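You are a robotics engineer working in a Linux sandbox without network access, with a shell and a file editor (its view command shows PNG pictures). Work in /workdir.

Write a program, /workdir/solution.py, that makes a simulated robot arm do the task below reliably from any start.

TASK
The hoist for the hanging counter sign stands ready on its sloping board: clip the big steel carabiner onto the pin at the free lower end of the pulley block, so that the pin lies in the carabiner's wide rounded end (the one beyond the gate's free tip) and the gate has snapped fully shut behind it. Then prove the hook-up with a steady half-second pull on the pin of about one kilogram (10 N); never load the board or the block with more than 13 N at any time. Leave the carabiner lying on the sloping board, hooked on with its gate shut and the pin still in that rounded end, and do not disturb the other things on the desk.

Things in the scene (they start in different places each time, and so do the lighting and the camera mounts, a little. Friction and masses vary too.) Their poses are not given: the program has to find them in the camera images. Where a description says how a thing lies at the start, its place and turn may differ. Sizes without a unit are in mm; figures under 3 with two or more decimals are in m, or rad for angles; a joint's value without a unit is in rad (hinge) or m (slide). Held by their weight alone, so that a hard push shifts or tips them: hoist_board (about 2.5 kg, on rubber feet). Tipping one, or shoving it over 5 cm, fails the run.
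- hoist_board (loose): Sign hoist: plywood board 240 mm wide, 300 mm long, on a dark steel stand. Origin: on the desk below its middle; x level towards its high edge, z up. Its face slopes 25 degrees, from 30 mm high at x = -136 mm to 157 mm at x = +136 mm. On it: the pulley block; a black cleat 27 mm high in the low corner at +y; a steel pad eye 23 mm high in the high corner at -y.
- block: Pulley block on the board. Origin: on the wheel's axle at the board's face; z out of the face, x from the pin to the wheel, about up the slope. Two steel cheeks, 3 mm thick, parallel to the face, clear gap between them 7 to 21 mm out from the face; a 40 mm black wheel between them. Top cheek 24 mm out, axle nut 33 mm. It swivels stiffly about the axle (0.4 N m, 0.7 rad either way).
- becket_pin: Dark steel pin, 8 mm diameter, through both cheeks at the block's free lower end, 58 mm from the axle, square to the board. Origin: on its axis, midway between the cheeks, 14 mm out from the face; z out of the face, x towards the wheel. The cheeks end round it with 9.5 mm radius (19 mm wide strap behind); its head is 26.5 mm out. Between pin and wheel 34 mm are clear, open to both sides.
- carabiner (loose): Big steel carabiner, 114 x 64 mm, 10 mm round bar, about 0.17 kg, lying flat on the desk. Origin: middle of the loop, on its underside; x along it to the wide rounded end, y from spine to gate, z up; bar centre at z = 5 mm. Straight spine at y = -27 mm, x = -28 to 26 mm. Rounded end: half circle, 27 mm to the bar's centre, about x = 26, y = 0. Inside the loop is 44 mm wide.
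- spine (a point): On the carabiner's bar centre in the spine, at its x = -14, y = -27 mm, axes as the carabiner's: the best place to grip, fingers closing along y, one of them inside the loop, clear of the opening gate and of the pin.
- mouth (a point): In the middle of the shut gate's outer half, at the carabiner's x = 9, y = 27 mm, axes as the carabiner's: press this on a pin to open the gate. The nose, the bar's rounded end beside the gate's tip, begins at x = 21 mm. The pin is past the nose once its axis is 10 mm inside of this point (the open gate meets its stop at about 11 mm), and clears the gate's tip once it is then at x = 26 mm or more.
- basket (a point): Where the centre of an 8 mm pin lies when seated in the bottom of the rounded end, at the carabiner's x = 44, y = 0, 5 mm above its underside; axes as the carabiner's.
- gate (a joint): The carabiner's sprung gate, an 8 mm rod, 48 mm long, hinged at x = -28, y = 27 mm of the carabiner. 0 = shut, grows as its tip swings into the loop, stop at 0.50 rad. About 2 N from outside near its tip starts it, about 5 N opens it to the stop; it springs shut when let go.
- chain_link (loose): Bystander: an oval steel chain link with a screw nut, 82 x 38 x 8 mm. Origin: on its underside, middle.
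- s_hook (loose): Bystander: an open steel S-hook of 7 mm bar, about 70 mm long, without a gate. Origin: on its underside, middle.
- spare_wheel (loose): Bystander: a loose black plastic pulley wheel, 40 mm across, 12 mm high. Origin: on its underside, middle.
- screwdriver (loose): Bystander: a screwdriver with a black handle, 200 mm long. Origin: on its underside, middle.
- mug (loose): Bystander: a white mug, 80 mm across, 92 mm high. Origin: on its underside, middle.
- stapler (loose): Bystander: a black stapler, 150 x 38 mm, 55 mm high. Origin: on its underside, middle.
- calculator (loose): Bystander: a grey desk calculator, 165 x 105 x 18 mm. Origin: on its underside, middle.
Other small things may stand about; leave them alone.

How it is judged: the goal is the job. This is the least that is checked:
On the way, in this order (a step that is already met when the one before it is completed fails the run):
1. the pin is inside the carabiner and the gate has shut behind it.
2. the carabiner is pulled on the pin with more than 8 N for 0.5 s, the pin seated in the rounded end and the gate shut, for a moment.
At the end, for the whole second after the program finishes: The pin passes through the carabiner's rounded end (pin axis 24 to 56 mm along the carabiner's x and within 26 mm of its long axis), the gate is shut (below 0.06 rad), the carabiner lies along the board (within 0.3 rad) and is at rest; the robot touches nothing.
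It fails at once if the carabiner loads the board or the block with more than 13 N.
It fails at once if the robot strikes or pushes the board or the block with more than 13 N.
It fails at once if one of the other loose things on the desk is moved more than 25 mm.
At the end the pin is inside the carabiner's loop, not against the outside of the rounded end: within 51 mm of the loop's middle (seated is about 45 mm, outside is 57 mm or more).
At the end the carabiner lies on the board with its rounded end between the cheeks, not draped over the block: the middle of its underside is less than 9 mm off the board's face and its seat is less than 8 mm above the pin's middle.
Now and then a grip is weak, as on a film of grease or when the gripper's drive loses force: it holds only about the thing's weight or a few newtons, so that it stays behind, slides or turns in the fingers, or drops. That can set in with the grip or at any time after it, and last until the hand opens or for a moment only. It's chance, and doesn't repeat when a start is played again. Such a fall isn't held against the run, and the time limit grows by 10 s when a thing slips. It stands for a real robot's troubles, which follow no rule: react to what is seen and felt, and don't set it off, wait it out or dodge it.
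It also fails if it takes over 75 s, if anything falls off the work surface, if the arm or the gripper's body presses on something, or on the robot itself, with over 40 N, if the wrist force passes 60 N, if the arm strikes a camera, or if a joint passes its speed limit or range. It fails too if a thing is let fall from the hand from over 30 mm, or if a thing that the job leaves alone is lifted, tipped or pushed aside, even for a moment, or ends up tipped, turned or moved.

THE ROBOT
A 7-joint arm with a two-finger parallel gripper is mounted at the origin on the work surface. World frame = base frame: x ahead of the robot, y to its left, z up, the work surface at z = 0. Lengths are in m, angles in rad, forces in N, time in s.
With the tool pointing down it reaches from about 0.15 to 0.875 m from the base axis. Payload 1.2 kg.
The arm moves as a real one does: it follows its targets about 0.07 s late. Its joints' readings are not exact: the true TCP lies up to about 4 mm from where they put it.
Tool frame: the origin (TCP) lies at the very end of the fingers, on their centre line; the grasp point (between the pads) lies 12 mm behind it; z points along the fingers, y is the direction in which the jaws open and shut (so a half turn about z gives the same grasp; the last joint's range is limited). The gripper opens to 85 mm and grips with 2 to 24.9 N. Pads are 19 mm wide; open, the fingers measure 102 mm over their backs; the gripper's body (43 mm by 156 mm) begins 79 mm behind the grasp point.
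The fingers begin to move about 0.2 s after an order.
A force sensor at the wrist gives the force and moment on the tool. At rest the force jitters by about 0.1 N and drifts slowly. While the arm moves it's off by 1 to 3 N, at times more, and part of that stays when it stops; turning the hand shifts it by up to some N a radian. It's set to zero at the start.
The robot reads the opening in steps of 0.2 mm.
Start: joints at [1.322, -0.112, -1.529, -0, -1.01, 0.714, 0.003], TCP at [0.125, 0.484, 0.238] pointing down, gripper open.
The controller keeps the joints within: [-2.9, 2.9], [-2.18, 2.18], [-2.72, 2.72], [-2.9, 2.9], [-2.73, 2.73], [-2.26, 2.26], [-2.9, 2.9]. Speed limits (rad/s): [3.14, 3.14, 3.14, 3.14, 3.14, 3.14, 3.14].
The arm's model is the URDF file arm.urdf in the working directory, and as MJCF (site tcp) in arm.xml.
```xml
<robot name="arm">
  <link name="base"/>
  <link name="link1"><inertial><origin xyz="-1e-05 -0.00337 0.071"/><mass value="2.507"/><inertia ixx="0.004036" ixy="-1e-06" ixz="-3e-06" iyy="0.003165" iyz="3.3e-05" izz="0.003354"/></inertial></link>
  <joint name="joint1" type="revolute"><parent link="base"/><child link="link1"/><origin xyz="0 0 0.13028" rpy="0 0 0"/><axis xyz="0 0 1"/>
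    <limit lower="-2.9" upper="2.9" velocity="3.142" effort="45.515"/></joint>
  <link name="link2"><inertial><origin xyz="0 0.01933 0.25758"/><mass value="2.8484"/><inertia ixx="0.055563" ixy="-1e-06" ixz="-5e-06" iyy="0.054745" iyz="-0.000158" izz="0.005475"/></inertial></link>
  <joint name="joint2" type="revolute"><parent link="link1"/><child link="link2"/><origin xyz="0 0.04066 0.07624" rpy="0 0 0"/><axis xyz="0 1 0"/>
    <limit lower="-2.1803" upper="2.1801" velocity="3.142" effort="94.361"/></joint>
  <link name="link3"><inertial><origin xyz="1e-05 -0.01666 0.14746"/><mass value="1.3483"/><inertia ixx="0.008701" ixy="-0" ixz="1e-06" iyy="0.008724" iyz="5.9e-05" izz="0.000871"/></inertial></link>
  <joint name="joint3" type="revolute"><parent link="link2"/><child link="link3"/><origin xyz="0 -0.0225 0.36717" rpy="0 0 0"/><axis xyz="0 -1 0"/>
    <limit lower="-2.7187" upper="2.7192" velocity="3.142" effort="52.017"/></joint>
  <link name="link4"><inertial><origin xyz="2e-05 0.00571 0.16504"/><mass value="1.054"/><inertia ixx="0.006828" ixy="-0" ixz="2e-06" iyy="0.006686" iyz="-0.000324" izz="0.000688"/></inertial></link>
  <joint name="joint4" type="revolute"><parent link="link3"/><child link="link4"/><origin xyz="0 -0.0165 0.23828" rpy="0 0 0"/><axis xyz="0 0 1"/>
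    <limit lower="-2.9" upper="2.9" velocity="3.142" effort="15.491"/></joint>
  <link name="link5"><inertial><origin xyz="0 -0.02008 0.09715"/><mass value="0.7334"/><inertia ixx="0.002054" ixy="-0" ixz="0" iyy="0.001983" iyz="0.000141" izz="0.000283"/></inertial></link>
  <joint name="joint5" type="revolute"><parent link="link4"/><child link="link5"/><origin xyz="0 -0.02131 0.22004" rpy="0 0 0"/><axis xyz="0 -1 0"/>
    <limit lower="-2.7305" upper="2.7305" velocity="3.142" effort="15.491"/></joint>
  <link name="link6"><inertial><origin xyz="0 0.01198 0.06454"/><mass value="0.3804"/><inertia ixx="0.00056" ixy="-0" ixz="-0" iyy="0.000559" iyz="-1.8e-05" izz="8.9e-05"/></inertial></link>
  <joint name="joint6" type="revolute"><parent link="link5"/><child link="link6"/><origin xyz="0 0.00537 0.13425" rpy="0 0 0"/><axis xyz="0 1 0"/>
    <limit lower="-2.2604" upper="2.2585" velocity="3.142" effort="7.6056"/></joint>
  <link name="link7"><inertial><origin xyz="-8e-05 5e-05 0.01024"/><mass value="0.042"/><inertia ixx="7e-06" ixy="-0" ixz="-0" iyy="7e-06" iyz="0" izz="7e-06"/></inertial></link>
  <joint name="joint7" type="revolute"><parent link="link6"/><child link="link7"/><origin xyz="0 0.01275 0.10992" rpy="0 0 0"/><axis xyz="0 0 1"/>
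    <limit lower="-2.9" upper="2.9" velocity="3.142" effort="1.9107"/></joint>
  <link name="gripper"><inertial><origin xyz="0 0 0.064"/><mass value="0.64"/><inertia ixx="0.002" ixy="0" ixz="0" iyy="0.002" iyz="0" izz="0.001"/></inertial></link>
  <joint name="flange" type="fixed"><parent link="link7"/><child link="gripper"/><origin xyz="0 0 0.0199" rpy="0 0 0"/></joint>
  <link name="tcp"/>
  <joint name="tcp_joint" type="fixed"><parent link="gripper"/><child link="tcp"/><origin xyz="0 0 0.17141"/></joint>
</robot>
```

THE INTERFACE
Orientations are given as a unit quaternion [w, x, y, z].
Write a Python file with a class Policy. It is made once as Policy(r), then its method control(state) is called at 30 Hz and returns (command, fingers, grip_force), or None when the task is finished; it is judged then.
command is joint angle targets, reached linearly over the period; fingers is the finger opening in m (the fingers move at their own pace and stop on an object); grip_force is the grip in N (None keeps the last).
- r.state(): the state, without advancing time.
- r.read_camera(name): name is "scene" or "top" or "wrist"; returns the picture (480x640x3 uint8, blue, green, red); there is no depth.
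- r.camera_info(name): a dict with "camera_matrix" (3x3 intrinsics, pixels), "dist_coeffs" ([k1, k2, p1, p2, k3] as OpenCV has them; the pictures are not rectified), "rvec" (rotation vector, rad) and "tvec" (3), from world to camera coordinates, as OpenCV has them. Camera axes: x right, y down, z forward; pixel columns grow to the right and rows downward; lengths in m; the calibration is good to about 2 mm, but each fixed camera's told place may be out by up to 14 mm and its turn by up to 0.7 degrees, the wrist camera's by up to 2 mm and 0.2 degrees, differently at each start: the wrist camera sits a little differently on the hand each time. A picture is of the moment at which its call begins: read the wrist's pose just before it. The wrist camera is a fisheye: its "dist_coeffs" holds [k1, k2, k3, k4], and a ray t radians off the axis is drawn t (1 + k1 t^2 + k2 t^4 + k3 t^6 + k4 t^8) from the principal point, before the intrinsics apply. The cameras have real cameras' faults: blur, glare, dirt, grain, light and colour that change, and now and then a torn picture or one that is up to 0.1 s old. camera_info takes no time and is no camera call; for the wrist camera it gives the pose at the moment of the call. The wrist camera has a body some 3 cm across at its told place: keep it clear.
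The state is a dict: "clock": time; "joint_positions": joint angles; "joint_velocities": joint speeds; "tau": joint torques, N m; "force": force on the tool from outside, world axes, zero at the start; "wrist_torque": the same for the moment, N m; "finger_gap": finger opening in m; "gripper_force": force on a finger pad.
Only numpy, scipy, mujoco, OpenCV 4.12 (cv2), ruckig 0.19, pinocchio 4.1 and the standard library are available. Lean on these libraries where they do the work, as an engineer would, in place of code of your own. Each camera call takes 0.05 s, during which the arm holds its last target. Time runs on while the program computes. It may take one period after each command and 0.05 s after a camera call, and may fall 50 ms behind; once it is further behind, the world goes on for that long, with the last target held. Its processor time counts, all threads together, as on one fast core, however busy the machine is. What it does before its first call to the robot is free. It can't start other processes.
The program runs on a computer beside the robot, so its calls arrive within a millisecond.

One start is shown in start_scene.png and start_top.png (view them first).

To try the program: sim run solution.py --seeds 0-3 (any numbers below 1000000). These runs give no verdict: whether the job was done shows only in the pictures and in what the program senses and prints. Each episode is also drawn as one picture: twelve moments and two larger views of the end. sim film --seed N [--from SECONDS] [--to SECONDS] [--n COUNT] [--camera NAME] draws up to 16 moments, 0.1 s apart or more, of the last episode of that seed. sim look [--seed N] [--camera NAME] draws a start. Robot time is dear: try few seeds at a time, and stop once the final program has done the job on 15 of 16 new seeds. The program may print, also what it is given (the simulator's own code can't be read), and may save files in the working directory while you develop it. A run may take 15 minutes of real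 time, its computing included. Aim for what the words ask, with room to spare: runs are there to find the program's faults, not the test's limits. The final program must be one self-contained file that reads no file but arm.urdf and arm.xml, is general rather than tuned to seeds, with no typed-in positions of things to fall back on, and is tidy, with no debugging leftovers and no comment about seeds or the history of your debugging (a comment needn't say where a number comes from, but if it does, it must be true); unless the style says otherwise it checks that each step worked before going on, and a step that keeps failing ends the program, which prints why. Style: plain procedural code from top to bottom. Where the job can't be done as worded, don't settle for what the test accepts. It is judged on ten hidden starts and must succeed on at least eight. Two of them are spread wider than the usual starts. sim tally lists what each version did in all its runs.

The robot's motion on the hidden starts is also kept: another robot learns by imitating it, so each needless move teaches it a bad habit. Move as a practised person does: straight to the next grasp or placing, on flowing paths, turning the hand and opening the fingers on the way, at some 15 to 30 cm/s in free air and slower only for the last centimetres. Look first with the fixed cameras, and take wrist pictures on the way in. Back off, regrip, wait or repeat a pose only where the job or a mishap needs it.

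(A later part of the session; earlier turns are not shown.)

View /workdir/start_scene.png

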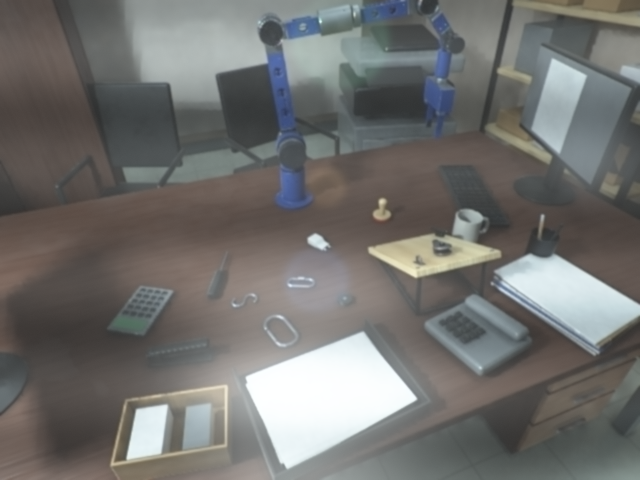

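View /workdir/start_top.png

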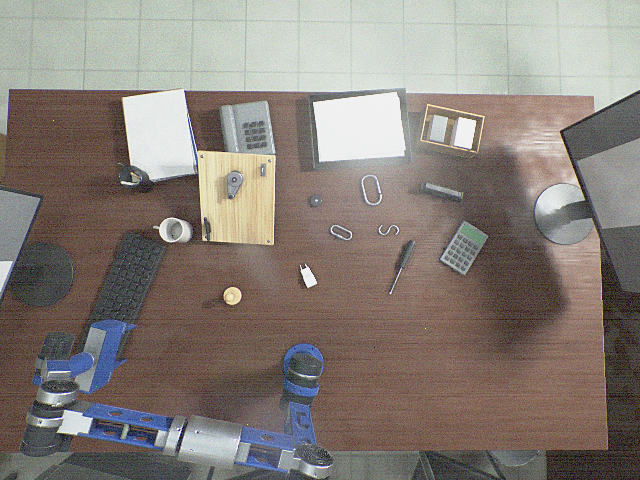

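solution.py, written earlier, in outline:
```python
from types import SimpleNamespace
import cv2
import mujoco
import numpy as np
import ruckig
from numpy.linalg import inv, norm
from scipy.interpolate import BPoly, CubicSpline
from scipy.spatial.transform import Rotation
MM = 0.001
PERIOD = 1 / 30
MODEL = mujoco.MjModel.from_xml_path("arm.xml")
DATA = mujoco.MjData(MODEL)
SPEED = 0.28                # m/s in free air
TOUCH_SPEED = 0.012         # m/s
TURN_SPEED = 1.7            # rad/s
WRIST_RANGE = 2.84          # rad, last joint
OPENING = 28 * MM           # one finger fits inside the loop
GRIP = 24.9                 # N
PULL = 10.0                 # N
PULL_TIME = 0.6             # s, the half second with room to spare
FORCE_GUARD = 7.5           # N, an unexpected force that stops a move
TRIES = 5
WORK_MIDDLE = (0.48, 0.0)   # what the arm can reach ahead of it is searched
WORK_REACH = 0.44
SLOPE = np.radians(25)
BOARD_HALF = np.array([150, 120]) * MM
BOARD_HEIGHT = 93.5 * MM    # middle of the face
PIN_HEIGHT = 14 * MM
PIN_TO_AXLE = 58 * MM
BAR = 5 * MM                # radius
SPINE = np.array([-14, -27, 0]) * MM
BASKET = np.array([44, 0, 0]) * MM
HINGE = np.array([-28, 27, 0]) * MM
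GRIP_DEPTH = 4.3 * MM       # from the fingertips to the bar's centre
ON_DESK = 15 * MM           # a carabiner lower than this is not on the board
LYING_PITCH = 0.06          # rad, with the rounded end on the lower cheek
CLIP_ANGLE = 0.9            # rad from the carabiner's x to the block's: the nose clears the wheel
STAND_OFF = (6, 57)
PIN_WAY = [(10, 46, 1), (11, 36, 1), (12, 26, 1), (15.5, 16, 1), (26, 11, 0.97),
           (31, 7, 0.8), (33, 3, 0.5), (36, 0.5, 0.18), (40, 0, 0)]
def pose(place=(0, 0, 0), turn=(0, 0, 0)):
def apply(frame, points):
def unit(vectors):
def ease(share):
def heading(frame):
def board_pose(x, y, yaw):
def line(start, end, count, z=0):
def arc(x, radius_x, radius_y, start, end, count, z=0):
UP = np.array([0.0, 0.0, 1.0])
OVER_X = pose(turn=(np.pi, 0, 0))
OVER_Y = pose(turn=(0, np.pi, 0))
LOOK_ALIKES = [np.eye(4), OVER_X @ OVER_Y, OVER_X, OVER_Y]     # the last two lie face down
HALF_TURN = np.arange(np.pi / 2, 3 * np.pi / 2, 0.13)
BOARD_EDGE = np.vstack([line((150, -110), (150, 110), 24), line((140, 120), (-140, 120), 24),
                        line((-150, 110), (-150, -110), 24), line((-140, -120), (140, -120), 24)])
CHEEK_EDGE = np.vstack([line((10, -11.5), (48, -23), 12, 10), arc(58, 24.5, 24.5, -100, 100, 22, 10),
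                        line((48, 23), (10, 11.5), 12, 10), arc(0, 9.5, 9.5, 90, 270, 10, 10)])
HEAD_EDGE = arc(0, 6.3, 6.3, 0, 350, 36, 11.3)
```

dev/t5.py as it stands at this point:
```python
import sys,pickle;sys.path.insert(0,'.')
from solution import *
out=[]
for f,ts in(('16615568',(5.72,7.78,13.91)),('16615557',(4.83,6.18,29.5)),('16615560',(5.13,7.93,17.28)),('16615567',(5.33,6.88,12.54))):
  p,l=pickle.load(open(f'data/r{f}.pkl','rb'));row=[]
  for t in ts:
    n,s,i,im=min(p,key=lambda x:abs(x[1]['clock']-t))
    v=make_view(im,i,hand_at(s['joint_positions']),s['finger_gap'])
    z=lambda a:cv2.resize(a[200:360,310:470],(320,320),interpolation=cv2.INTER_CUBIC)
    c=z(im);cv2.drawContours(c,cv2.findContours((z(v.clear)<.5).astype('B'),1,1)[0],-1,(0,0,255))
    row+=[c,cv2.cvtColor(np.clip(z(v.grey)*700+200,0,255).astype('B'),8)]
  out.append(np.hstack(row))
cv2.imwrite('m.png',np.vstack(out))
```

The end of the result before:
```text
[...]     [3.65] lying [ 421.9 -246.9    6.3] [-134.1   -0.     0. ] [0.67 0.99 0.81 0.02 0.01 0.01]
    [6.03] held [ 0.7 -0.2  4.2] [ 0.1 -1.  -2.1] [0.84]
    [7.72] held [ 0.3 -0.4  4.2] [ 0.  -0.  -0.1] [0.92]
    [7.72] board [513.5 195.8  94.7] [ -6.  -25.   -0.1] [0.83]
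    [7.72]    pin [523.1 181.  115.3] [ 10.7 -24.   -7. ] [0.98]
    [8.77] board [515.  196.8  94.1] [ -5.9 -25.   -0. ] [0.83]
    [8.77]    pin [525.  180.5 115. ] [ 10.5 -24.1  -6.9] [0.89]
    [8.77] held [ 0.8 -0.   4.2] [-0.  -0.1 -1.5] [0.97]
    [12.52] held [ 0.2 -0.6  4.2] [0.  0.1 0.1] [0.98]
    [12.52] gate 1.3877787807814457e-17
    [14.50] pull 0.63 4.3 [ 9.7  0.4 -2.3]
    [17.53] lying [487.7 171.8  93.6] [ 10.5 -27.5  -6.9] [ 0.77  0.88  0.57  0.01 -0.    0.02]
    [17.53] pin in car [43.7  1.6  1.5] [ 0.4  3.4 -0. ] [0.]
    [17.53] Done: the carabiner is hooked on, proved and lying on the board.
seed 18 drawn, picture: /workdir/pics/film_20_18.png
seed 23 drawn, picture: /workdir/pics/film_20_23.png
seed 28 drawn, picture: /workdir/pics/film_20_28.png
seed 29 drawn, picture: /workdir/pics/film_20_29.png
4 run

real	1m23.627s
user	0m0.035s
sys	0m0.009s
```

```bash
cd /workdir; cat > dev/v.py <<'E'
import sys,pickle;sys.path.insert(0,'.')
from solution import *
out=[]
for a in sys.argv[1:]:
  f,ts=a.split(':');p,l=pickle.load(open(f'data/r{f}.pkl','rb'))
  for t in ts.split(','):
    n,s,i,im=min(p,key=lambda x:abs(x[1]['clock']-float(t)))
    c=cv2.resize(im[190:370,290:470],(450,450),interpolation=cv2.INTER_CUBIC);out.append(cv2.putText(cv2.convertScaleAbs(c,alpha=max(1,110/c.mean())),t,(5,20),0,.7,(0,0,255),2))
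out+=[out[0]*0]*(-len(out)%4)
cv2.imwrite('m.png',np.vstack([np.hstack(out[i:i+4]) for i in range(0,len(out),4)]))
E
python3 dev/v.py 17340564:6.35,8.47 17340548:5.87,7.32,7.47 17340563:11.72,14.44 17340556:17.53; cat > dev/acc.py <<'E'
import sys,pickle;sys.path.insert(0,'.')
from solution import *
np.set_printoptions(precision=2,suppress=True,linewidth=170,floatmode='fixed',sign=' ')
p,l=pickle.load(open(sys.argv[1],'rb'))
for s,row,n in l:
  if float(sys.argv[2])<s['clock']<float(sys.argv[3]):
    H=hand_at(s['joint_positions']);v=(hand_at(s['joint_positions']+1e-4*s['joint_velocities'])-H)[:3,3]*1e4
    print('%.2f z %.1f %.1f'%(s['clock'],row[2]*1e3,H[2,3]*1e3),v,s['force'],H[:3,:3].T@s['wrist_torque'],'%.1f %.1f'%(s['finger_gap']*1e3,s['gripper_force']),n)
E
python3 dev/acc.py data/r17340548.pkl 4.55 6.5
```

View /workdir/m.png

```text
4.57 z 2.5 3.9 [-0.00  0.00 -0.01] [-1.12 -0.08 -0.05] [ 0.00  0.02  0.02] 28.0 0.0 grip
4.60 z 2.1 3.5 [-0.00  0.00 -0.01] [-1.08 -0.09  0.16] [ 0.01  0.02  0.01] 28.0 0.0 grip
4.63 z 1.7 3.1 [-0.00 -0.00 -0.01] [-1.21 -0.28  0.37] [ 0.00  0.02  0.02] 28.0 0.0 grip
4.67 z 1.3 2.6 [-0.00  0.00 -0.01] [-0.96 -0.00  0.36] [ 0.01  0.01  0.01] 28.0 0.0 grip
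4.70 z 0.9 2.2 [-0.00  0.00 -0.01] [-0.95 -0.10  0.29] [ 0.00  0.01  0.01] 28.0 0.0 grip
4.73 z 0.5 1.8 [-0.00  0.00 -0.01] [-1.08 -0.16  0.46] [ 0.00  0.01  0.01] 28.0 0.0 grip
4.77 z 0.1 1.4 [-0.00  0.00 -0.01] [-0.66 -0.20  0.35] [ 0.01  0.01  0.01] 28.0 0.0 grip
4.80 z -0.3 0.9 [-0.00  0.00 -0.01] [-0.59 -0.28  0.09] [ 0.01  0.01  0.02] 28.0 0.0 grip
4.83 z -0.7 0.5 [-0.00  0.00 -0.01] [-0.50 -0.20  0.27] [ 0.01  0.01  0.00] 28.0 0.0 grip
4.87 z -1.1 0.5 [-0.00 -0.00 -0.01] [-0.38  0.02  0.84] [ 0.02 -0.01  0.01] 28.0 0.3 grip
4.90 z 1.8 0.5 [ 0.00 -0.00  0.01] [-0.97 -0.11  6.04] [ 0.04  0.01  0.01] 28.0 3.3 grip
4.93 z 1.8 0.5 [-0.00 -0.00 -0.00] [-0.94 -0.03  2.73] [ 0.02 -0.00  0.01] 28.0 1.1 grip
4.97 z 1.8 0.5 [ 0.00 -0.00  0.00] [-0.84 -0.04  4.05] [ 0.04  0.01  0.01] 28.0 2.1 grip
5.00 z 1.8 0.5 [-0.00 -0.00 -0.00] [-0.86 -0.15  4.41] [ 0.03  0.02  0.02] 28.0 2.2 grip
5.03 z 1.8 0.5 [ 0.00  0.00  0.00] [-0.93 -0.25  3.98] [ 0.02 -0.00  0.02] 28.0 1.9 grip
5.07 z 1.8 0.5 [ 0.00  0.00  0.00] [-0.88 -0.22  4.78] [ 0.02  0.01  0.01] 28.0 2.4 grip
5.10 z 1.8 0.5 [ 0.00 -0.00  0.00] [-0.84 -0.20  5.17] [ 0.02  0.02  0.01] 28.0 2.5 grip
5.13 z 1.8 0.5 [-0.00  0.00 -0.00] [-0.92 -0.17  4.99] [ 0.02  0.00  0.02] 26.6 2.5 grip
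5.17 z 1.8 0.5 [-0.00 -0.00  0.00] [-0.78 -0.08  4.64] [-0.02  0.02  0.02] 23.7 2.3 grip
5.20 z 1.8 0.5 [-0.00  0.00 -0.00] [-0.54 -0.13  4.30] [ 0.02  0.03  0.02] 20.1 2.0 grip
5.23 z 1.8 0.5 [-0.00 -0.00  0.00] [-0.50  0.11  4.02] [ 0.05  0.05  0.02] 16.0 1.8 grip
5.27 z 1.8 0.5 [-0.00 -0.00  0.00] [-0.22 -0.12  3.32] [ 0.05  0.06  0.02] 11.8 1.6 grip
5.30 z 1.8 0.5 [-0.00 -0.00  0.00] [-0.33 -0.18  3.09] [ 0.01  0.08  0.01] 9.2 25.2 grip
5.33 z 1.8 0.5 [ 0.00  0.00  0.00] [-0.08 -0.43  2.26] [ 0.12  0.09  0.00] 9.2 25.2 grip
5.37 z 1.8 0.5 [-0.00  0.00 -0.00] [-0.14 -0.28  1.85] [ 0.09  0.13  0.02] 9.2 25.1 carry
5.40 z 1.9 0.5 [-0.00  0.00 -0.00] [-0.03 -0.42  1.72] [ 0.09  0.15  0.01] 9.2 25.1 carry
5.43 z 2.2 0.5 [-0.00  0.00 -0.00] [ 0.06 -0.48  1.03] [ 0.14  0.17  0.00] 9.2 25.2 carry
5.47 z 2.7 0.5 [-0.01  0.00  0.00] [ 0.50 -0.33  0.34] [ 0.09  0.20  0.01] 9.2 25.2 carry
5.50 z 3.7 0.5 [-0.02  0.01  0.00] [ 0.55 -0.53 -0.00] [ 0.07  0.17  0.04] 9.2 25.1 carry
5.53 z 5.0 0.6 [-0.04  0.01  0.00] [ 0.17 -0.64 -0.75] [ 0.02  0.08  0.02] 9.2 24.9 carry
5.57 z 6.8 0.7 [-0.03  0.01  0.01] [-0.46 -0.34 -1.64] [-0.01  0.04  0.01] 9.2 24.9 carry
5.60 z 9.1 1.1 [-0.02  0.00  0.02] [-0.79 -0.33 -1.98] [-0.05  0.03  0.02] 9.2 24.9 carry
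5.63 z 11.9 1.9 [-0.02  0.00  0.04] [-0.61 -0.43 -2.40] [-0.05  0.05  0.02] 9.2 24.9 carry
5.67 z 15.1 3.5 [-0.01  0.00  0.06] [-0.50 -0.15 -2.21] [-0.05  0.04  0.02] 9.2 24.9 carry
5.70 z 18.6 5.9 [ 0.00 -0.00  0.08] [-1.40 -0.01 -2.17] [-0.05  0.03  0.02] 9.2 24.9 carry
5.73 z 22.3 9.0 [ 0.01 -0.00  0.10] [-1.22 -0.17 -2.22] [-0.05  0.03  0.01] 9.2 24.9 carry
5.77 z 26.3 12.6 [ 0.02 -0.00  0.11] [-1.01 -0.12 -2.62] [-0.04  0.04  0.01] 9.2 24.9 carry
5.80 z 30.6 16.6 [ 0.03 -0.01  0.12] [-1.03  0.06 -2.60] [-0.05  0.04  0.01] 9.2 24.9 carry
5.83 z 35.1 20.8 [ 0.03 -0.01  0.13] [-0.34 -0.77 -2.15] [-0.02  0.07  0.02] 9.2 24.9 carry
5.87 z 40.0 25.4 [ 0.02  0.00  0.14] [-0.67 -0.90 -2.08] [-0.01  0.09  0.02] 9.2 24.9 carry
5.95 z 45.1 35.1 [ 0.02  0.01  0.06] [-1.05 -0.65 -0.94] [-0.03  0.03  0.02] 9.2 24.9 carry
5.98 z 50.6 37.2 [ 0.00  0.00  0.08] [-0.04 -0.73 -2.75] [-0.01  0.16  0.02] 9.2 24.9 carry
6.02 z 56.4 40.5 [-0.04  0.02  0.12] [-0.55 -0.63 -2.92] [-0.03  0.13  0.02] 9.2 24.9 carry
6.05 z 62.4 45.1 [-0.04  0.03  0.15] [-1.23 -0.37 -2.73] [ 0.01  0.02  0.01] 9.2 24.9 carry
6.08 z 68.4 50.4 [-0.02  0.03  0.17] [-0.74  0.30 -3.10] [-0.02  0.03  0.02] 9.2 24.9 carry
6.12 z 74.2 56.3 [-0.00  0.03  0.18] [-1.37  0.12 -2.01] [-0.06 -0.02 -0.00] 9.2 24.9 carry
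6.15 z 79.8 62.4 [ 0.02  0.04  0.19] [-0.17 -0.49 -2.02] [-0.01  0.01 -0.01] 9.2 24.9 carry
6.18 z 85.0 68.7 [ 0.02  0.05  0.19] [-0.49 -0.74 -1.28] [-0.01  0.03  0.02] 9.2 24.9 carry
6.22 z 89.7 74.8 [ 0.01  0.06  0.18] [ 0.66 -0.55 -1.60] [ 0.01  0.09  0.01] 9.2 24.9 carry
6.25 z 94.1 81.1 [-0.02  0.08  0.20] [-0.08  0.03 -0.88] [-0.03  0.03  0.01] 9.2 24.9 carry
6.28 z 98.0 87.6 [-0.02  0.09  0.19] [ 0.06  0.17 -0.94] [-0.03  0.01  0.00] 9.2 24.9 carry
6.32 z 101.7 93.5 [-0.01  0.09  0.16] [-1.43  0.30 -1.38] [-0.05 -0.03  0.00] 9.2 24.9 carry
6.35 z 105.0 98.5 [-0.01  0.10  0.14] [-0.88  0.16 -1.73] [-0.03  0.03  0.02] 9.2 24.9 carry
6.38 z 108.0 102.9 [-0.03  0.11  0.12] [-0.66 -0.90 -0.96] [-0.03  0.04  0.01] 9.2 24.9 carry
6.42 z 110.7 106.7 [-0.04  0.11  0.11] [-0.66 -0.46 -0.84] [-0.05 -0.00  0.01] 9.2 24.9 carry
6.45 z 113.2 110.1 [-0.04  0.11  0.10] [-0.92 -0.35 -1.25] [-0.07 -0.01  0.01] 9.2 24.9 carry
6.48 z 115.6 113.1 [-0.05  0.12  0.08] [-0.75 -0.84 -2.16] [-0.05  0.00  0.01] 9.2 24.9 carry
```

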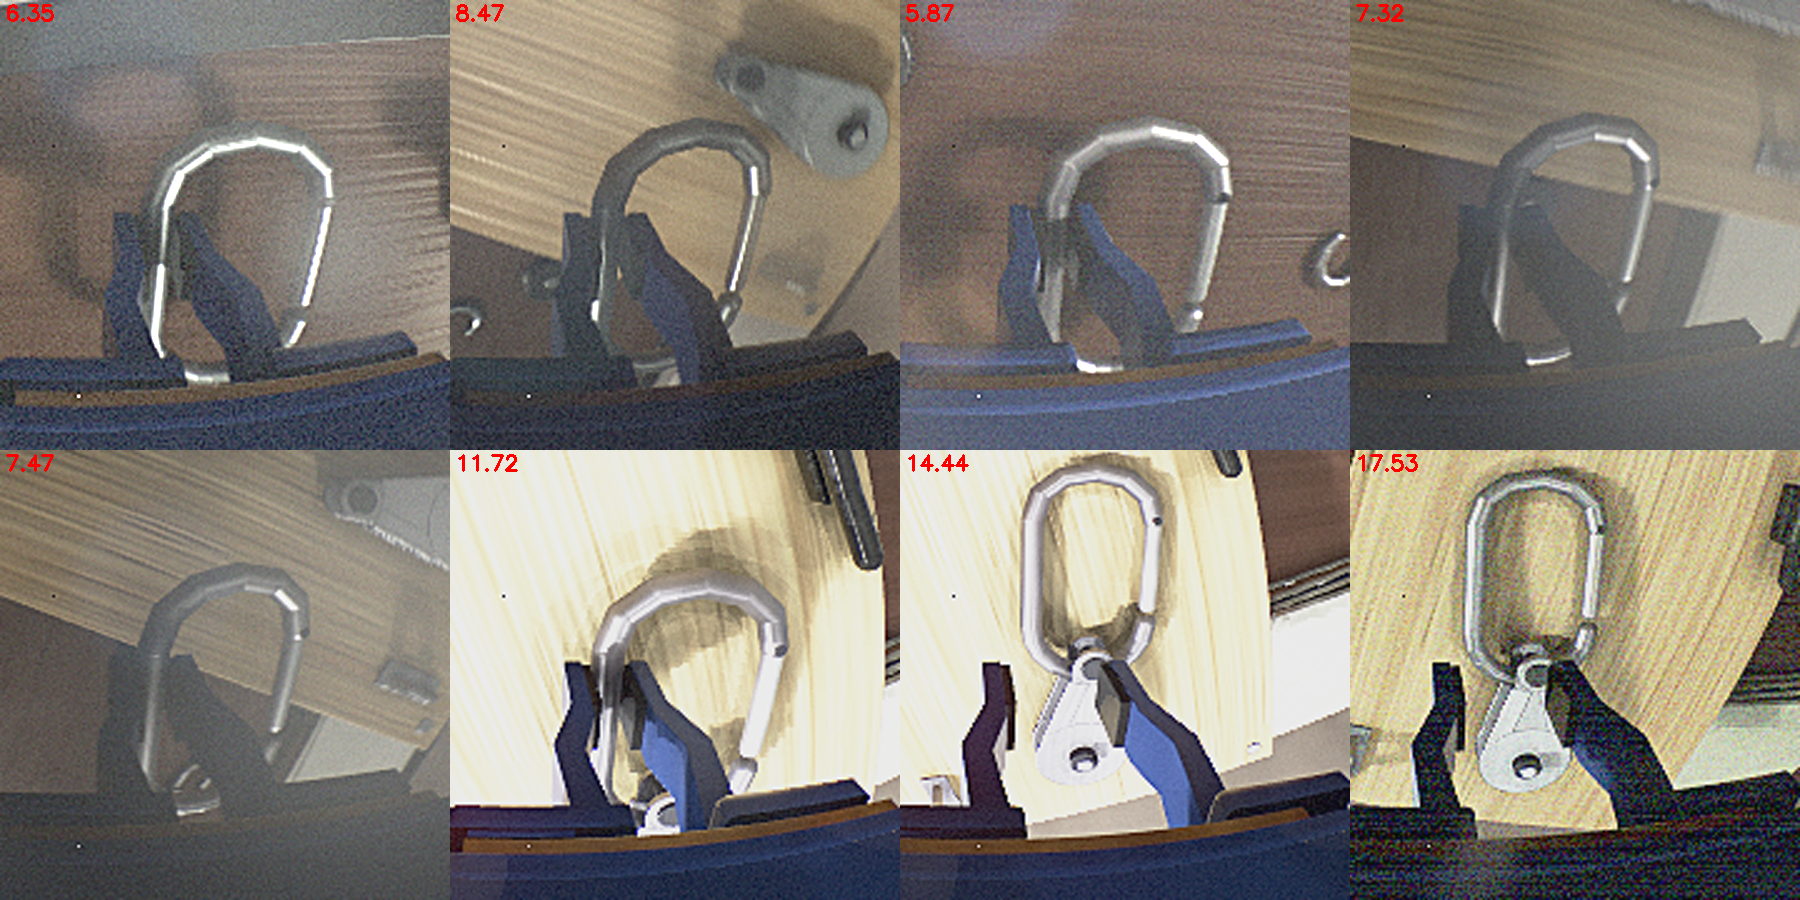

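```bash
cd /workdir; python3 dev/acc.py data/r17340564.pkl 6.3 8.7 | cut -c1-110; python3 dev/acc.py data/r17340548.pkl 6.5 7.4| cut -c1-110; python3 - <<'E'
import pickle,glob,numpy as np
for f in sorted(glob.glob('/workdir/data/r*.pkl')):
    p,l=pickle.load(open(f,'rb'))
    g=np.array([(s['clock'],s['gripper_force'],s['finger_gap']) for s,r,n in l if n.split('/')[0] in('carry','aim','clip','prove')])
    if len(g):print(f,g[:,1].min().round(1),g[g[:,1].argmin(),0],np.unique(g[:,2].round(4)))
E
```

```text
6.32 z 36.2 20.3 [ 0.03 -0.01  0.15] [ 1.69  0.40 -2.16] [-0.03  0.11  0.06] 9.2 24.9 carry
6.35 z 41.2 25.3 [-0.00 -0.00  0.15] [ 1.10  0.54 -2.15] [-0.02  0.07  0.07] 9.2 24.9 carry
6.43 z 46.6 36.1 [ 0.01 -0.00  0.08] [ 0.83  0.41 -0.67] [-0.02  0.01  0.05] 9.2 24.9 carry
6.47 z 52.2 38.5 [ 0.02 -0.01  0.07] [ 1.28  0.80 -2.47] [-0.05  0.01  0.05] 9.2 24.9 carry
6.50 z 58.3 41.6 [-0.03  0.01  0.11] [ 2.55  0.04 -2.99] [-0.04  0.10  0.07] 9.2 24.9 carry
6.53 z 64.7 46.1 [-0.05  0.01  0.15] [ 1.51  0.37 -2.77] [-0.04  0.01  0.05] 9.2 24.9 carry
6.57 z 71.5 51.6 [-0.03  0.01  0.18] [ 1.19  0.33 -2.23] [-0.03  0.01  0.06] 9.2 24.9 carry
6.60 z 78.6 57.8 [-0.02  0.00  0.19] [ 2.21  0.15 -2.61] [-0.05  0.01  0.05] 9.2 24.9 carry
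6.63 z 85.9 64.5 [-0.01  0.00  0.21] [ 1.93  0.08 -1.97] [-0.04  0.01  0.06] 9.2 24.9 carry
6.67 z 93.4 71.6 [-0.00 -0.00  0.22] [ 1.85  0.13 -1.46] [-0.05  0.01  0.04] 9.2 24.9 carry
6.70 z 100.7 79.0 [-0.00  0.02  0.23] [ 1.50  0.29 -1.51] [ 0.05  0.07  0.06] 9.2 24.9 carry
6.73 z 107.6 86.7 [-0.03  0.08  0.23] [ 2.70 -0.77 -2.68] [ 0.07  0.09  0.07] 9.2 24.9 carry
6.77 z 113.9 94.8 [-0.06  0.10  0.25] [ 1.81  1.38 -2.47] [-0.11  0.03  0.06] 9.2 24.9 carry
6.80 z 119.6 103.4 [-0.05  0.10  0.25] [ 1.40  1.53 -1.51] [-0.02 -0.01  0.05] 9.2 24.9 carry
6.83 z 124.6 111.6 [-0.05  0.10  0.23] [ 1.34  1.12 -1.73] [-0.00  0.01  0.06] 9.2 24.9 carry
6.87 z 129.2 118.9 [-0.05  0.11  0.21] [ 2.05 -0.04 -1.85] [-0.01  0.01  0.05] 9.2 24.9 carry
6.90 z 133.4 125.4 [-0.07  0.13  0.18] [ 2.25 -0.41 -2.28] [-0.01  0.06  0.05] 9.2 24.9 carry
6.93 z 137.1 130.9 [-0.11  0.15  0.15] [ 2.09 -0.08 -1.55] [-0.01  0.04  0.04] 9.2 24.9 carry
6.97 z 140.5 135.6 [-0.13  0.15  0.13] [ 1.39 -0.49 -1.96] [-0.03  0.02  0.05] 9.2 24.9 carry
7.00 z 143.5 139.7 [-0.15  0.16  0.11] [ 1.09  0.09 -1.84] [-0.03  0.01  0.05] 9.2 24.9 carry
7.03 z 146.3 143.3 [-0.14  0.16  0.10] [ 0.10  0.27 -2.16] [-0.08 -0.08  0.05] 9.2 24.9 carry
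7.07 z 148.9 146.5 [-0.11  0.15  0.09] [-0.08  0.24 -2.57] [-0.08 -0.08  0.00] 9.2 24.9 carry
7.10 z 151.2 149.5 [-0.10  0.15  0.09] [ 1.32  0.62 -2.72] [-0.04 -0.04  0.05] 9.2 24.9 carry
7.13 z 153.3 152.3 [-0.11  0.16  0.08] [ 1.27  1.20 -2.11] [-0.04 -0.01  0.04] 9.2 24.9 carry
7.17 z 155.2 154.9 [-0.12  0.16  0.07] [ 1.33  1.08 -2.06] [-0.06 -0.04  0.03] 9.2 24.9 carry
7.20 z 156.9 157.2 [-0.12  0.16  0.06] [ 0.90  1.02 -1.20] [-0.07 -0.05  0.03] 9.2 24.9 carry
7.23 z 158.5 159.3 [-0.12  0.16  0.06] [ 0.44  1.05 -1.81] [-0.07 -0.06  0.04] 9.2 24.9 carry
7.27 z 159.9 161.2 [-0.11  0.17  0.05] [ 0.57  0.09 -1.06] [-0.08 -0.07  0.02] 9.2 24.9 carry
7.30 z 161.2 162.9 [-0.11  0.17  0.05] [ 0.48 -0.71 -1.58] [-0.10 -0.06  0.03] 9.2 24.9 carry
7.33 z 162.4 164.5 [-0.12  0.17  0.05] [ 1.41 -0.11 -2.65] [-0.10 -0.05  0.02] 9.2 24.9 carry
7.37 z 163.4 165.9 [-0.12  0.17  0.04] [ 1.60  0.41 -2.81] [-0.12 -0.06  0.01] 9.2 24.9 carry
7.40 z 164.3 167.1 [-0.12  0.17  0.04] [ 1.44  1.23 -2.56] [-0.12 -0.07  0.02] 9.2 24.9 carry
7.43 z 165.1 168.3 [-0.12  0.17  0.04] [ 1.10  0.75 -1.39] [-0.13 -0.07  0.03] 9.2 24.9 carry
7.47 z 165.9 169.3 [-0.12  0.17  0.03] [ 1.71  1.06 -1.11] [-0.12 -0.07  0.01] 9.2 24.9 carry
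7.50 z 166.5 170.2 [-0.12  0.17  0.03] [ 1.34  0.59 -1.60] [-0.15 -0.09  0.01] 9.2 24.9 carry
7.53 z 167.0 171.0 [-0.12  0.17  0.02] [ 0.56 -0.00 -1.29] [-0.15 -0.08 -0.00] 9.2 24.9 carry
7.57 z 167.4 171.7 [-0.12  0.17  0.02] [ 1.01 -0.43 -1.83] [-0.15 -0.08  0.01] 9.2 24.9 carry
7.60 z 167.7 172.3 [-0.12  0.17  0.02] [ 0.99  0.58 -2.15] [-0.16 -0.07 -0.00] 9.2 24.9 carry
7.63 z 168.0 172.8 [-0.12  0.17  0.01] [ 1.48  1.13 -1.10] [-0.17 -0.08 -0.00] 9.2 24.9 carry
7.67 z 168.1 173.2 [-0.12  0.17  0.01] [ 0.87 -0.52 -1.64] [-0.19 -0.08 -0.01] 9.2 24.9 carry
7.70 z 168.2 173.5 [-0.12  0.17  0.01] [ 0.61  0.55 -2.31] [-0.20 -0.07 -0.01] 9.2 24.9 carry
7.73 z 168.1 173.7 [-0.12  0.17  0.00] [ 1.57  0.94 -2.53] [-0.20 -0.08 -0.00] 9.2 24.9 carry
7.77 z 168.0 173.9 [-0.12  0.17  0.00] [ 1.26  0.22 -2.84] [-0.22 -0.07 -0.01] 9.2 24.9 carry
7.80 z 167.9 173.9 [-0.12  0.17  0.00] [ 1.14  0.63 -2.20] [-0.22 -0.06 -0.01] 9.2 24.9 carry
7.83 z 167.6 173.9 [-0.12  0.17 -0.00] [ 1.65 -0.48 -2.07] [-0.22 -0.06 -0.01] 9.2 24.9 carry
7.87 z 167.2 173.8 [-0.12  0.17 -0.01] [ 1.15 -0.11 -2.16] [-0.24 -0.05 -0.02] 9.2 24.9 carry
7.90 z 166.8 173.6 [-0.12  0.17 -0.01] [ 1.31 -0.34 -2.44] [-0.25 -0.05 -0.01] 9.2 24.9 carry
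7.93 z 166.2 173.4 [-0.11  0.17 -0.00] [ 0.35 -1.02 -1.11] [-0.21 -0.08 -0.06] 9.4 16.9 carry
7.97 z 165.6 173.0 [-0.12  0.17 -0.03] [ 0.93 -1.23 -3.35] [-0.26  0.04 -0.01] 9.2 24.9 carry
8.00 z 164.9 172.3 [-0.12  0.17 -0.02] [ 0.83 -0.76 -2.62] [-0.30 -0.04 -0.03] 9.2 24.9 carry
8.03 z 164.1 171.7 [-0.11  0.16 -0.02] [ 0.91 -0.85 -2.26] [-0.31 -0.03 -0.03] 9.2 24.9 carry
8.07 z 163.1 171.1 [-0.11  0.16 -0.02] [ 1.10 -0.17 -2.54] [-0.30 -0.01 -0.03] 9.2 24.9 carry
8.10 z 162.1 170.4 [-0.11  0.17 -0.02] [ 0.76 -0.09 -1.99] [-0.28 -0.02 -0.02] 9.2 24.9 carry
8.13 z 160.9 169.6 [-0.11  0.17 -0.03] [ 0.45 -0.89 -1.65] [-0.31  0.01 -0.02] 9.2 24.9 carry
8.17 z 159.7 168.7 [-0.11  0.16 -0.03] [ 0.60 -0.10 -1.30] [-0.32  0.01 -0.03] 9.2 24.9 carry
8.20 z 158.3 167.6 [-0.11  0.17 -0.03] [ 0.32 -0.36 -1.64] [-0.33  0.02 -0.03] 9.2 24.9 carry
8.23 z 156.8 166.4 [-0.10  0.16 -0.04] [ 0.38 -0.95 -1.76] [-0.33  0.04 -0.03] 9.2 24.9 carry
8.27 z 155.1 165.1 [-0.10  0.16 -0.04] [-0.00 -0.43 -2.39] [-0.33  0.04 -0.03] 9.2 24.9 carry
8.30 z 153.4 163.7 [-0.10  0.16 -0.04] [ 0.09 -1.19 -2.42] [-0.34  0.06 -0.03] 9.2 24.9 carry
8.33 z 151.5 162.1 [-0.10  0.16 -0.05] [-0.14 -1.35 -1.90] [-0.34  0.07 -0.02] 9.2 24.9 carry
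8.37 z 149.4 160.5 [-0.09  0.15 -0.05] [ 0.16 -0.91 -1.84] [-0.35  0.07 -0.02] 9.2 24.9 carry
8.40 z 147.2 158.7 [-0.09  0.15 -0.06] [-0.22 -1.59 -2.19] [-0.35  0.09 -0.03] 9.2 24.9 carry
8.43 z 144.7 156.8 [-0.08  0.15 -0.06] [ 0.70 -1.42 -2.01] [-0.36  0.10 -0.04] 9.2 24.9 carry
8.47 z 142.0 154.7 [-0.08  0.15 -0.07] [ 0.60 -1.23 -2.44] [-0.35  0.12 -0.03] 9.2 24.9 carry
8.55 z 139.0 149.6 [ 0.00 -0.00 -0.03] [-0.65  0.92 -2.57] [-0.46  0.41 -0.03] 9.2 24.9 carry
8.58 z 135.6 148.7 [ 0.01  0.01 -0.03] [ 0.79 -1.29 -1.50] [-0.33  0.09 -0.03] 9.2 24.9 carry
8.62 z 132.5 147.4 [-0.02  0.01 -0.05] [ 2.15 -3.27 -1.59] [-0.29 -0.13 -0.05] 9.2 24.9 carry/brake
6.52 z 117.7 115.7 [-0.05  0.12  0.07] [-0.98 -0.36 -1.72] [-0.09 -0.03 -0.00] 9.2 24.9 carry
6.55 z 119.7 118.1 [-0.04  0.12  0.07] [-0.83  0.09 -1.45] [-0.09 -0.06 -0.01] 9.2 24.9 carry
6.58 z 121.6 120.4 [-0.03  0.12  0.06] [-0.82 -0.29 -1.44] [-0.10 -0.05  0.01] 9.2 24.9 carry
6.62 z 123.3 122.5 [-0.03  0.12  0.06] [-0.07 -0.20 -1.48] [-0.09 -0.04 -0.00] 9.2 24.9 carry
6.65 z 124.8 124.5 [-0.03  0.12  0.06] [ 0.33 -1.03 -1.54] [-0.11 -0.03 -0.01] 9.2 24.9 carry
6.68 z 126.3 126.4 [-0.04  0.12  0.05] [ 0.15  0.07 -2.02] [-0.11 -0.03  0.00] 9.2 24.9 carry
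6.72 z 127.6 128.0 [-0.04  0.12  0.05] [-0.18 -0.58 -0.92] [-0.13 -0.05  0.00] 9.2 24.9 carry
6.75 z 128.9 129.6 [-0.04  0.12  0.04] [-0.43 -0.64 -1.00] [-0.13 -0.04 -0.01] 9.2 24.9 carry
6.78 z 130.0 131.0 [-0.04  0.12  0.04] [-0.10 -1.75 -1.41] [-0.15 -0.05  0.00] 9.2 24.9 carry
6.82 z 131.0 132.3 [-0.03  0.12  0.04] [ 0.62 -1.11 -1.25] [-0.15 -0.05 -0.01] 9.2 24.9 carry
6.85 z 131.9 133.5 [-0.03  0.12  0.03] [ 0.75 -1.03 -2.08] [-0.17 -0.04 -0.01] 9.2 24.9 carry
6.88 z 132.8 134.6 [-0.03  0.12  0.03] [-0.29 -0.77 -1.49] [-0.18 -0.03 -0.00] 9.2 24.9 carry
6.92 z 133.5 135.6 [-0.03  0.12  0.03] [-0.44 -0.70 -1.38] [-0.20 -0.04 -0.01] 9.2 24.9 carry
6.95 z 134.1 136.6 [-0.03  0.12  0.03] [-1.05 -0.21 -0.87] [-0.17 -0.06 -0.00] 9.4 17.1 carry
6.98 z 134.7 137.6 [-0.03  0.12  0.02] [ 0.96 -0.78 -3.95] [-0.27 -0.00 -0.02] 9.2 25.0 carry
7.02 z 135.2 137.9 [-0.05  0.12  0.01] [-0.06  0.11 -1.91] [-0.21 -0.03  0.00] 9.2 24.9 carry
7.05 z 135.5 138.4 [-0.04  0.12  0.01] [-0.44  0.20 -1.72] [-0.29 -0.01 -0.01] 9.2 24.9 carry
7.08 z 135.8 138.9 [-0.02  0.12  0.02] [-0.20 -0.84 -2.18] [-0.25 -0.00 -0.01] 9.2 24.9 carry
7.12 z 136.0 139.5 [-0.02  0.12  0.02] [-0.80 -0.47 -1.56] [-0.24  0.01 -0.01] 9.2 24.9 carry
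7.15 z 136.1 139.9 [-0.03  0.12  0.01] [-0.07  0.20 -1.37] [-0.24  0.02 -0.01] 9.2 24.9 carry
7.18 z 136.1 140.2 [-0.03  0.12  0.01] [-0.64  0.65 -1.28] [-0.26  0.02 -0.01] 9.2 24.9 carry
7.22 z 136.0 140.3 [-0.03  0.11  0.00] [-0.23 -0.13 -0.84] [-0.28  0.03 -0.01] 9.2 24.9 carry
7.25 z 135.8 140.3 [-0.03  0.11 -0.00] [-0.50  0.47 -0.85] [-0.27  0.04 -0.01] 9.2 24.9 carry
7.28 z 135.5 140.3 [-0.02  0.11 -0.00] [-0.03  0.72 -0.80] [-0.28  0.05 -0.01] 9.2 24.9 carry
7.32 z 135.1 140.2 [-0.02  0.11 -0.01] [-0.73  0.28 -1.50] [-0.29  0.07 -0.02] 9.2 24.9 carry
/workdir/data/r16615557.pkl 24.9 14.3083 [0.0092]
/workdir/data/r16615560.pkl 24.8 64.2417 [0.0092]
/workdir/data/r16615567.pkl 24.9 24.2833 [0.0092]
/workdir/data/r16615568.pkl 0.0 16.3917 [0.0005 0.0008 0.0018 0.0034 0.0092]
/workdir/data/r16728759.pkl 24.9 33.0583 [0.0092]
/workdir/data/r16743935.pkl 24.9 8.4 [0.0092]
/workdir/data/r17340548.pkl 17.1 6.95 [0.0092 0.0094]
/workdir/data/r17340556.pkl 24.9 15.1333 [0.0092]
/workdir/data/r17340563.pkl 23.6 19.5583 [0.0081 0.0083 0.0084 0.0092]
/workdir/data/r17340564.pkl 16.9 7.9333 [0.0092 0.0094]
```

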